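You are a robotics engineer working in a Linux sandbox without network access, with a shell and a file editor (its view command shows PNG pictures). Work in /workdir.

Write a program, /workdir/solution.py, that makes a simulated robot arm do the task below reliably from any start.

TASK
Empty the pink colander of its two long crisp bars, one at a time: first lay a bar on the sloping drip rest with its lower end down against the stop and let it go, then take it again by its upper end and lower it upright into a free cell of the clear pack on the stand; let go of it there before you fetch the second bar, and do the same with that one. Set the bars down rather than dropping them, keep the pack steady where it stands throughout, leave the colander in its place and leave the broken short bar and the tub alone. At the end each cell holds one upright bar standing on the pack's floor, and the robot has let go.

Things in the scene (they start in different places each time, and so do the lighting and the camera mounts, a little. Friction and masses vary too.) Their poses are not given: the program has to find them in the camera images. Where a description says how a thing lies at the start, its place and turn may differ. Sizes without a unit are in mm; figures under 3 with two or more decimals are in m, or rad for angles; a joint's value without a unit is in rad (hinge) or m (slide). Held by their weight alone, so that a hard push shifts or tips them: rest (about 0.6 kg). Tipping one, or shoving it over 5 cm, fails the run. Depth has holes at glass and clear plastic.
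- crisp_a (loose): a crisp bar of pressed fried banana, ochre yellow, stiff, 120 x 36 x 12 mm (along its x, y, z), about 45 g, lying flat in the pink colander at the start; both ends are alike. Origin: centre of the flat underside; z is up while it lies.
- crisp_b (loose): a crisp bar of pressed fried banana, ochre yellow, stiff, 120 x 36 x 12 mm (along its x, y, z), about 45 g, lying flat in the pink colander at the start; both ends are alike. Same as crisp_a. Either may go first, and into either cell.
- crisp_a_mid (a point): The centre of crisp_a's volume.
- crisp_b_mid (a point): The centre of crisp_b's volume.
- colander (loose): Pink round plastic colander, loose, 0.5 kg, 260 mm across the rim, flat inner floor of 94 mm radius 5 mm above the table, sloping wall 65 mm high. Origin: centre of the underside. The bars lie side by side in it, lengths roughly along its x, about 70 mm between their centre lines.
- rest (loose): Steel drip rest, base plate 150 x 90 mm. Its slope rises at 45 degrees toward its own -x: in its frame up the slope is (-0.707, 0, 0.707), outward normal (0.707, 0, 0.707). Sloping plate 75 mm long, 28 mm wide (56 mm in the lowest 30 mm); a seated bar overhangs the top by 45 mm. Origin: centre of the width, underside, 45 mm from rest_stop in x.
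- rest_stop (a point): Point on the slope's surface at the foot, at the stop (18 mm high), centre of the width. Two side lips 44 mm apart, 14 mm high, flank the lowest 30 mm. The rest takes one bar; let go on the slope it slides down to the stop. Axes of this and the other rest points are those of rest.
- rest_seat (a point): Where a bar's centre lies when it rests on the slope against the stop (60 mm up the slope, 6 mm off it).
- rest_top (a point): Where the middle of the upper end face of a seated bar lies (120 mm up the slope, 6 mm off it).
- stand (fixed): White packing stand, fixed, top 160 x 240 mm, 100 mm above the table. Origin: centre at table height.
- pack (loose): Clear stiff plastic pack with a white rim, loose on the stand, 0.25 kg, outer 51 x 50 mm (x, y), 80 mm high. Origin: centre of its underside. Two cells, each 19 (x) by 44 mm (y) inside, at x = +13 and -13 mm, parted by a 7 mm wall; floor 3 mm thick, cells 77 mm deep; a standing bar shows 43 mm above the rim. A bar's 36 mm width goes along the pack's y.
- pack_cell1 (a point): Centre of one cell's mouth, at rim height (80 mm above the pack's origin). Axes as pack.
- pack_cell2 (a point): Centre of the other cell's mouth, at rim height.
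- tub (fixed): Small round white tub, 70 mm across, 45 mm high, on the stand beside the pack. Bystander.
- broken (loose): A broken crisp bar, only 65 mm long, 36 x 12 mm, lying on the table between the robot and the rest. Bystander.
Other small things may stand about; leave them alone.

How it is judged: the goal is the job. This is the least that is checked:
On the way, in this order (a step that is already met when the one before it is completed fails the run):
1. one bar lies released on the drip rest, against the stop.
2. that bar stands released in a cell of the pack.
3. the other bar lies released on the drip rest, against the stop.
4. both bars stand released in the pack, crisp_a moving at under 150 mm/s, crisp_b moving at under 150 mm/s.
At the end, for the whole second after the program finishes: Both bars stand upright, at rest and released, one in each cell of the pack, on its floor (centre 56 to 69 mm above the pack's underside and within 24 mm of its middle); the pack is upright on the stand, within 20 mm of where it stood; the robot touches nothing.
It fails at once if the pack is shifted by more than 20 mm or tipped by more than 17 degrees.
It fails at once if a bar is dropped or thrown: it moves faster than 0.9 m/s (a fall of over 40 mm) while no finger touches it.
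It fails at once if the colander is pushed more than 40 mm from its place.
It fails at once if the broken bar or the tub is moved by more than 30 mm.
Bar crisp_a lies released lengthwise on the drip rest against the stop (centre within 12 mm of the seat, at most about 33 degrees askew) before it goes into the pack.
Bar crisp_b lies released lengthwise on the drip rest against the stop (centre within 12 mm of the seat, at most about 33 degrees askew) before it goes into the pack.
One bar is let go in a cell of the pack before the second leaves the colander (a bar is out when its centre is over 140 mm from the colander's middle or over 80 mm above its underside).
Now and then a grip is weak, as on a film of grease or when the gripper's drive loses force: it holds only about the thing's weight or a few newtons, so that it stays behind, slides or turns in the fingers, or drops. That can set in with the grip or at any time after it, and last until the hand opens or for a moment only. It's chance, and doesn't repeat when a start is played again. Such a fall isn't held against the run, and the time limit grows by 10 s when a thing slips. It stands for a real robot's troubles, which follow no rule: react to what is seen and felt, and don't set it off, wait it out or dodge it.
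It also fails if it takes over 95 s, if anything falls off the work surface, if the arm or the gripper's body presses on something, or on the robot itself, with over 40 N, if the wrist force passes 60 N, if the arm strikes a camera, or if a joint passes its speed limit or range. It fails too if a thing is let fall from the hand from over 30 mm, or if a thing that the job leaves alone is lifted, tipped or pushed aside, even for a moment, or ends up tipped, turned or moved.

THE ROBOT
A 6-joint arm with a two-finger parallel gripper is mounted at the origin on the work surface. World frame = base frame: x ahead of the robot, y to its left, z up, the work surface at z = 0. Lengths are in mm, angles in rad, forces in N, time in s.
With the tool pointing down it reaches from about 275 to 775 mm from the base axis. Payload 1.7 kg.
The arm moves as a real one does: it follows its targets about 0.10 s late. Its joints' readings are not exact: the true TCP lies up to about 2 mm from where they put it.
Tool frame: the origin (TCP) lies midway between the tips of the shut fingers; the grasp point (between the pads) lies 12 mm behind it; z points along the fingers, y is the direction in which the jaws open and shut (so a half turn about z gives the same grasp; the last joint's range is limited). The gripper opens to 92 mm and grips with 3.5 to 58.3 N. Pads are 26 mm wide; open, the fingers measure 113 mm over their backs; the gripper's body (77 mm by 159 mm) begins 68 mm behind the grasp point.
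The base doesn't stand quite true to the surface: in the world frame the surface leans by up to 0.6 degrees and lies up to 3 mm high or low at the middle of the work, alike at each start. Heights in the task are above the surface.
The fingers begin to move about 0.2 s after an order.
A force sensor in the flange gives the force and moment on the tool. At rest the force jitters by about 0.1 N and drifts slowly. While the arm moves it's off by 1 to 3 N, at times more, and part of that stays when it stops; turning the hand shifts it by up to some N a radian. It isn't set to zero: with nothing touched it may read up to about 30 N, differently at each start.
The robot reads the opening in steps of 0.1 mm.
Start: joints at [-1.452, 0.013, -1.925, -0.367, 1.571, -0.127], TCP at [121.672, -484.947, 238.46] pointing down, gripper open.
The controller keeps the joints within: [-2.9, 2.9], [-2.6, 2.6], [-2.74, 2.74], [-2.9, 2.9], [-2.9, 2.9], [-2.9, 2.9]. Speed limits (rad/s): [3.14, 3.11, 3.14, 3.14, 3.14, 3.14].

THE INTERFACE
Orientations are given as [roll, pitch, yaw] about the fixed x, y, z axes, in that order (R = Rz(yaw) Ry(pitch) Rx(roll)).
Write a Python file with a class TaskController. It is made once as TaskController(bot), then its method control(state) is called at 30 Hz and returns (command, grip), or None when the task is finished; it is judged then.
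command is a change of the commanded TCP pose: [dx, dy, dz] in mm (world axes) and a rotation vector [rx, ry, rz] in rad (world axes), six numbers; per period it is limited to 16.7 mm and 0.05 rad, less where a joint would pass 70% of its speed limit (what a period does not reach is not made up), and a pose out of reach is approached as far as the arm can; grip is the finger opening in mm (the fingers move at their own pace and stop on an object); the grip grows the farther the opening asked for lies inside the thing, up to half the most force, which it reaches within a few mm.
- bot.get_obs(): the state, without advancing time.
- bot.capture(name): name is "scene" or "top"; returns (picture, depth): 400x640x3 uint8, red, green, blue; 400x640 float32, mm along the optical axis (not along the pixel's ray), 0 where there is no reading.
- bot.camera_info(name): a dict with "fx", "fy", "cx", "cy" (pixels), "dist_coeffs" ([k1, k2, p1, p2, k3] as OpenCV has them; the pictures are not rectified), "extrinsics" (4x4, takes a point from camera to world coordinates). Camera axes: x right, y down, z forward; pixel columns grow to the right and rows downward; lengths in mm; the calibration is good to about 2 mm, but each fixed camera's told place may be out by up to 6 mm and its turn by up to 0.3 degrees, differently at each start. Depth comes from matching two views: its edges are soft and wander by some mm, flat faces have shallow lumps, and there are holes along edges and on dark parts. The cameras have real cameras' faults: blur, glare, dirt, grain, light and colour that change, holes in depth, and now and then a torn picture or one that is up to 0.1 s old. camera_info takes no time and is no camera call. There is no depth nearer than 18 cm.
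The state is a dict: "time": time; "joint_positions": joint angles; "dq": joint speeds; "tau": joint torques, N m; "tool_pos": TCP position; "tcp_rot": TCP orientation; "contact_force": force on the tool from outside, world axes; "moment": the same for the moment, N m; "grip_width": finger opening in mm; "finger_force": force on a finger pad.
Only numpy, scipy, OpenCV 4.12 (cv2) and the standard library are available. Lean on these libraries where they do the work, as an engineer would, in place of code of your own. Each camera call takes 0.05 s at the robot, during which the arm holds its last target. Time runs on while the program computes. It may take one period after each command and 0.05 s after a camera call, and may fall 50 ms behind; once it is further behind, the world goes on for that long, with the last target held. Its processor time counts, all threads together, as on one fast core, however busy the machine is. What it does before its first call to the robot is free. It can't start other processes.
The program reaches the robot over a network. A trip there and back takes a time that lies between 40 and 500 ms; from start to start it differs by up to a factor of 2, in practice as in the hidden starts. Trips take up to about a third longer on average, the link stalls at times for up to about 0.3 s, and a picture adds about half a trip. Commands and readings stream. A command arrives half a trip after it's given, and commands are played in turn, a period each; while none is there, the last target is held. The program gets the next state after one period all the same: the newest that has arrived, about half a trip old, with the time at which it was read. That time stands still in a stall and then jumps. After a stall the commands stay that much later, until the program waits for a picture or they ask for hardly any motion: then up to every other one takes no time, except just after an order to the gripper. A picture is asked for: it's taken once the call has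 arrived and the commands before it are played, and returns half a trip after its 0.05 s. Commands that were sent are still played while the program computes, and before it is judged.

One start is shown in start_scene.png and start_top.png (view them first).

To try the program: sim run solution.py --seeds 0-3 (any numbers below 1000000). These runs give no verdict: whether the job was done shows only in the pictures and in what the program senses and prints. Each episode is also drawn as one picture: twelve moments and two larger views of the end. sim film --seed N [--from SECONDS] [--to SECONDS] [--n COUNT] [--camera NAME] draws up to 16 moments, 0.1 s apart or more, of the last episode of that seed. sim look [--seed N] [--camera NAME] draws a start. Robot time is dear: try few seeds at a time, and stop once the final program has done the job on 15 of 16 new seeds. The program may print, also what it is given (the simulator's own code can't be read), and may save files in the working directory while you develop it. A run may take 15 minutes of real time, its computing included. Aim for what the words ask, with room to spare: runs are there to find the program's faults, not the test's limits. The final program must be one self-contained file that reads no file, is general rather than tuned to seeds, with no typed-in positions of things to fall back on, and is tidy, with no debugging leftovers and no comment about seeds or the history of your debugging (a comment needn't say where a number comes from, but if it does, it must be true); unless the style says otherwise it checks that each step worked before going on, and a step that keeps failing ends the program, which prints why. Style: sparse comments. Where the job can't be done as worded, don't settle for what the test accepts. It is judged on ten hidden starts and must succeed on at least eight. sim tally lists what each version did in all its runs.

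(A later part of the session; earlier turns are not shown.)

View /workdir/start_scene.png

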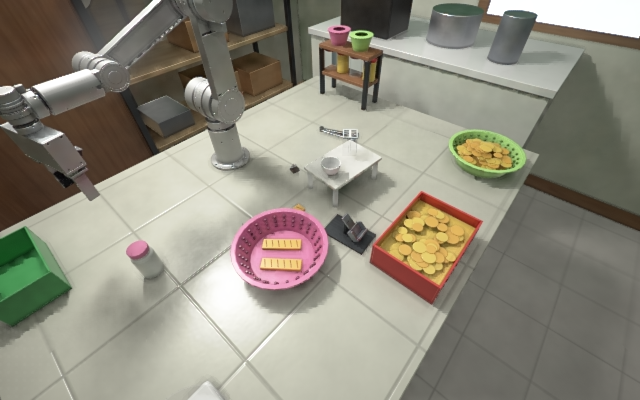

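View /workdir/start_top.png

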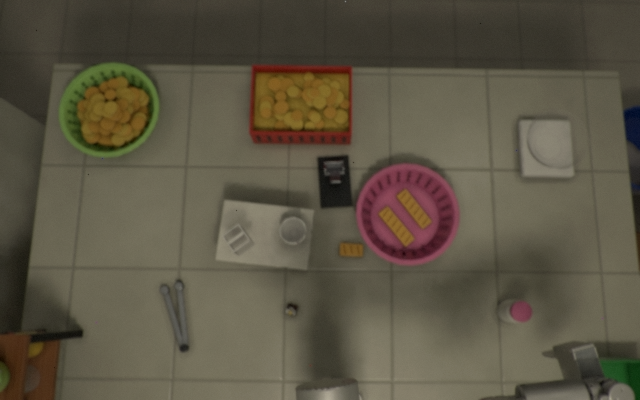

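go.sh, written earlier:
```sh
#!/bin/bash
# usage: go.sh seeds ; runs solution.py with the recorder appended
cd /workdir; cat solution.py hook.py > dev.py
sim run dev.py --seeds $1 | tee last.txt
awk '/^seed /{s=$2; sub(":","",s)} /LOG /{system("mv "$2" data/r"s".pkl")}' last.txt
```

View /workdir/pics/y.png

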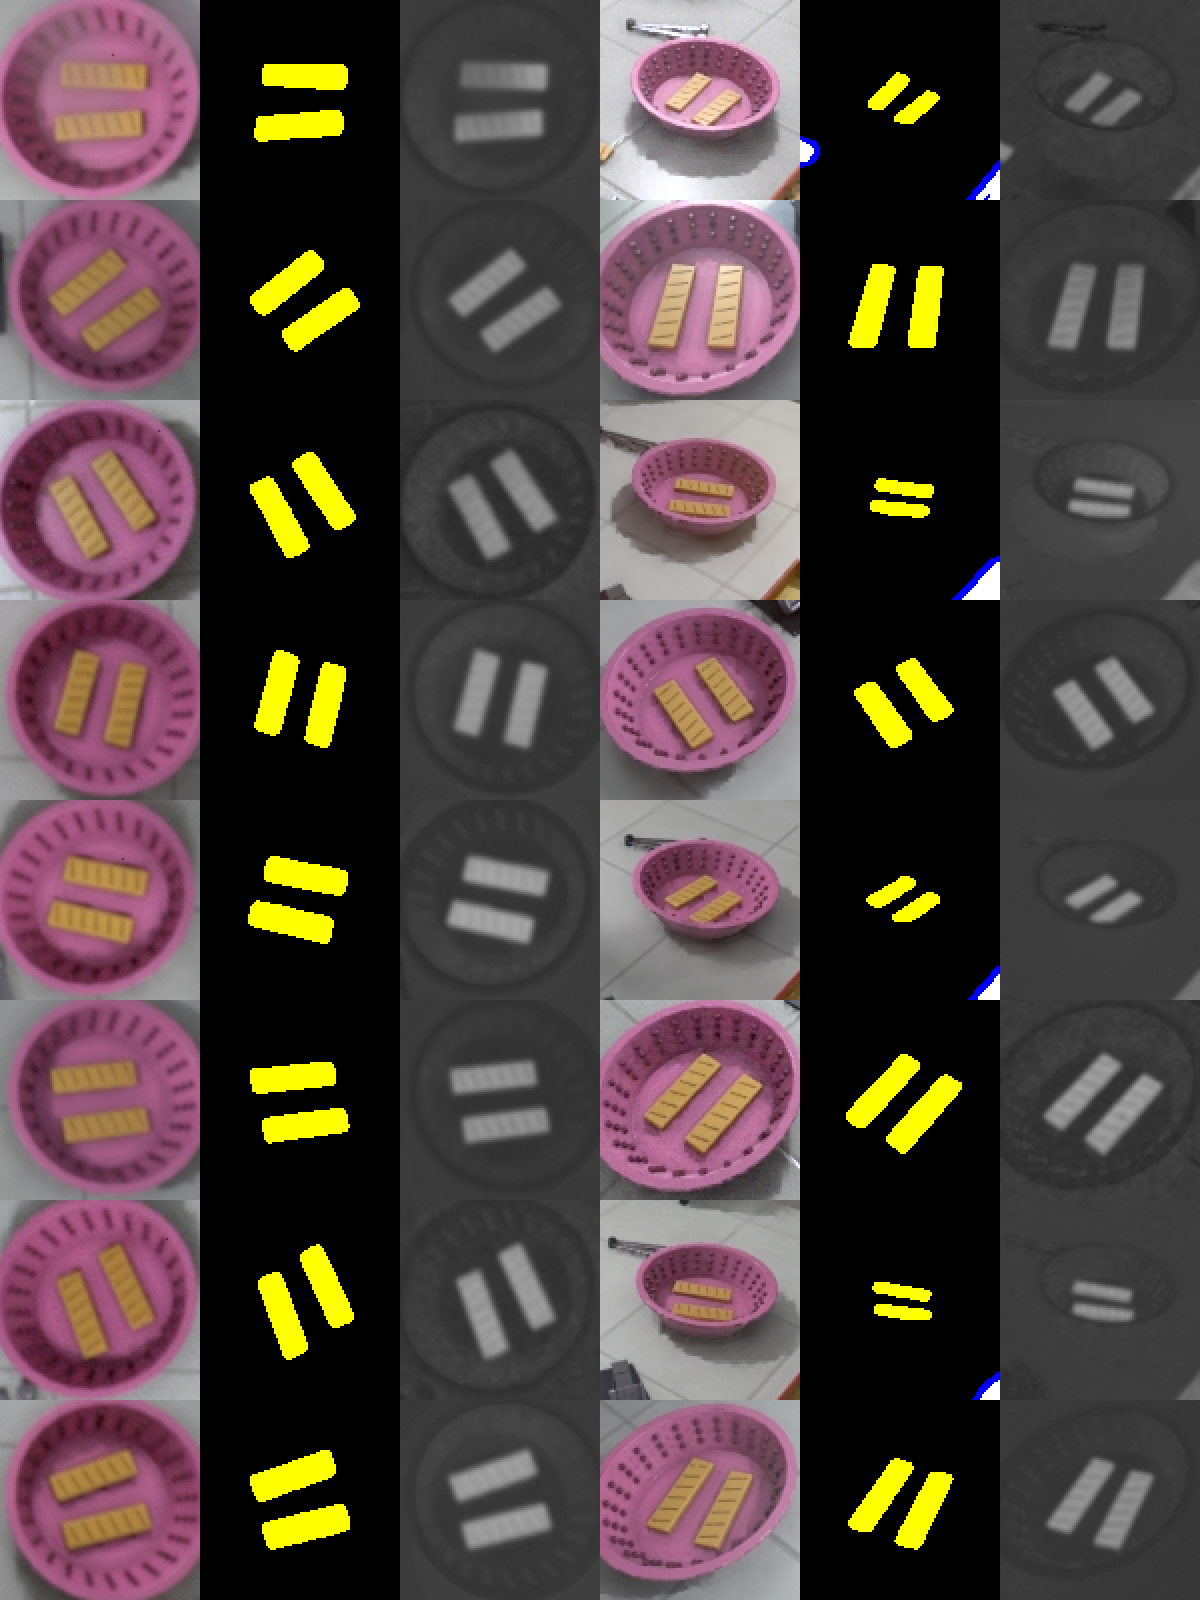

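```bash
cd /workdir; ./go.sh 1,3; python3 show.py 3 eq;  python3 show.py 1 epq
```

```text
seed 1: stopped at 93.56 s: the program stopped with an error, or used up its computing time (93.56 s, 3.2 s of it while the program computed)
  peaks (forces smoothed over 0.04 s; joint_speed as a share of its limit): {'wrist_N': 13.42, 'joint_speed': 0.65}
  printed:
    Traceback (most recent call last):
      File "/workdir/dev.py", line 1179, in control
        s.saved = 1; s.dump()
                     ~~~~~~^^
      File "/workdir/dev.py", line 1186, in dump
        _pk.dump(_LOG, open(name, 'wb')); print('LOG', name)
        ~~~~~~~~^^^^^^^^^^^^^^^^^^^^^^^^
    OSError: [Errno 27] File too large
    The bar met the rim at 47.4 s.
    The bar met the rim at 50.3 s.
    The bar met the rim at 53.2 s.
    The bar met the rim at 56.1 s.
    Setback at 57.2 s: the bar won't line up with the cell
    The bar met the rim at 71.5 s.
    The bar met the rim at 74.4 s.
    The bar met the rim at 77.2 s.
    The bar met the rim at 80.1 s.
    Setback at 81.2 s: the bar won't line up with the cell
seed 3: stopped at 93.72 s: the program stopped with an error, or used up its computing time (93.72 s, 2.76 s of it while the program computed)
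  peaks (forces smoothed over 0.04 s; joint_speed as a share of its limit): {'wrist_N': 12.73, 'joint_speed': 0.66}
  printed:
    Traceback (most recent call last):
      File "/workdir/dev.py", line 1179, in control
        s.saved = 1; s.dump()
                     ~~~~~~^^
      File "/workdir/dev.py", line 1186, in dump
        _pk.dump(_LOG, open(name, 'wb')); print('LOG', name)
        ~~~~~~~~^^^^^^^^^^^^^^^^^^^^^^^^
    OSError: [Errno 27] File too large
    The bar met the rim at 45.8 s.
    The bar met the rim at 48.5 s.
    The bar met the rim at 51.1 s.
    The bar met the rim at 53.8 s.
    Setback at 54.9 s: the bar won't line up with the cell
    The bar met the rim at 68.8 s.
    The bar met the rim at 71.4 s.
    The bar met the rim at 74.2 s.
    The bar met the rim at 77.0 s.
    Setback at 78.1 s: the bar won't line up with the cell
    The bar met the rim at 92.0 s.
seed 1 drawn, picture: /workdir/pics/film_12_1.png
seed 3 drawn, picture: /workdir/pics/film_12_3.png
2 run
Traceback (most recent call last):
  File "/workdir/show.py", line 4, in <module>
    L=pickle.load(open('data/r%s.pkl'%sys.argv[1],'rb')); mode=sys.argv[2] if len(sys.argv)>2 else 'e'
                  ~~~~^^^^^^^^^^^^^^^^^^^^^^^^^^^^^^^^^
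FileNotFoundError: [Errno 2] No such file or directory: 'data/r3.pkl'
Traceback (most recent call last):
  File "/workdir/show.py", line 4, in <module>
    L=pickle.load(open('data/r%s.pkl'%sys.argv[1],'rb')); mode=sys.argv[2] if len(sys.argv)>2 else 'e'
                  ~~~~^^^^^^^^^^^^^^^^^^^^^^^^^^^^^^^^^
FileNotFoundError: [Errno 2] No such file or directory: 'data/r1.pkl'
```

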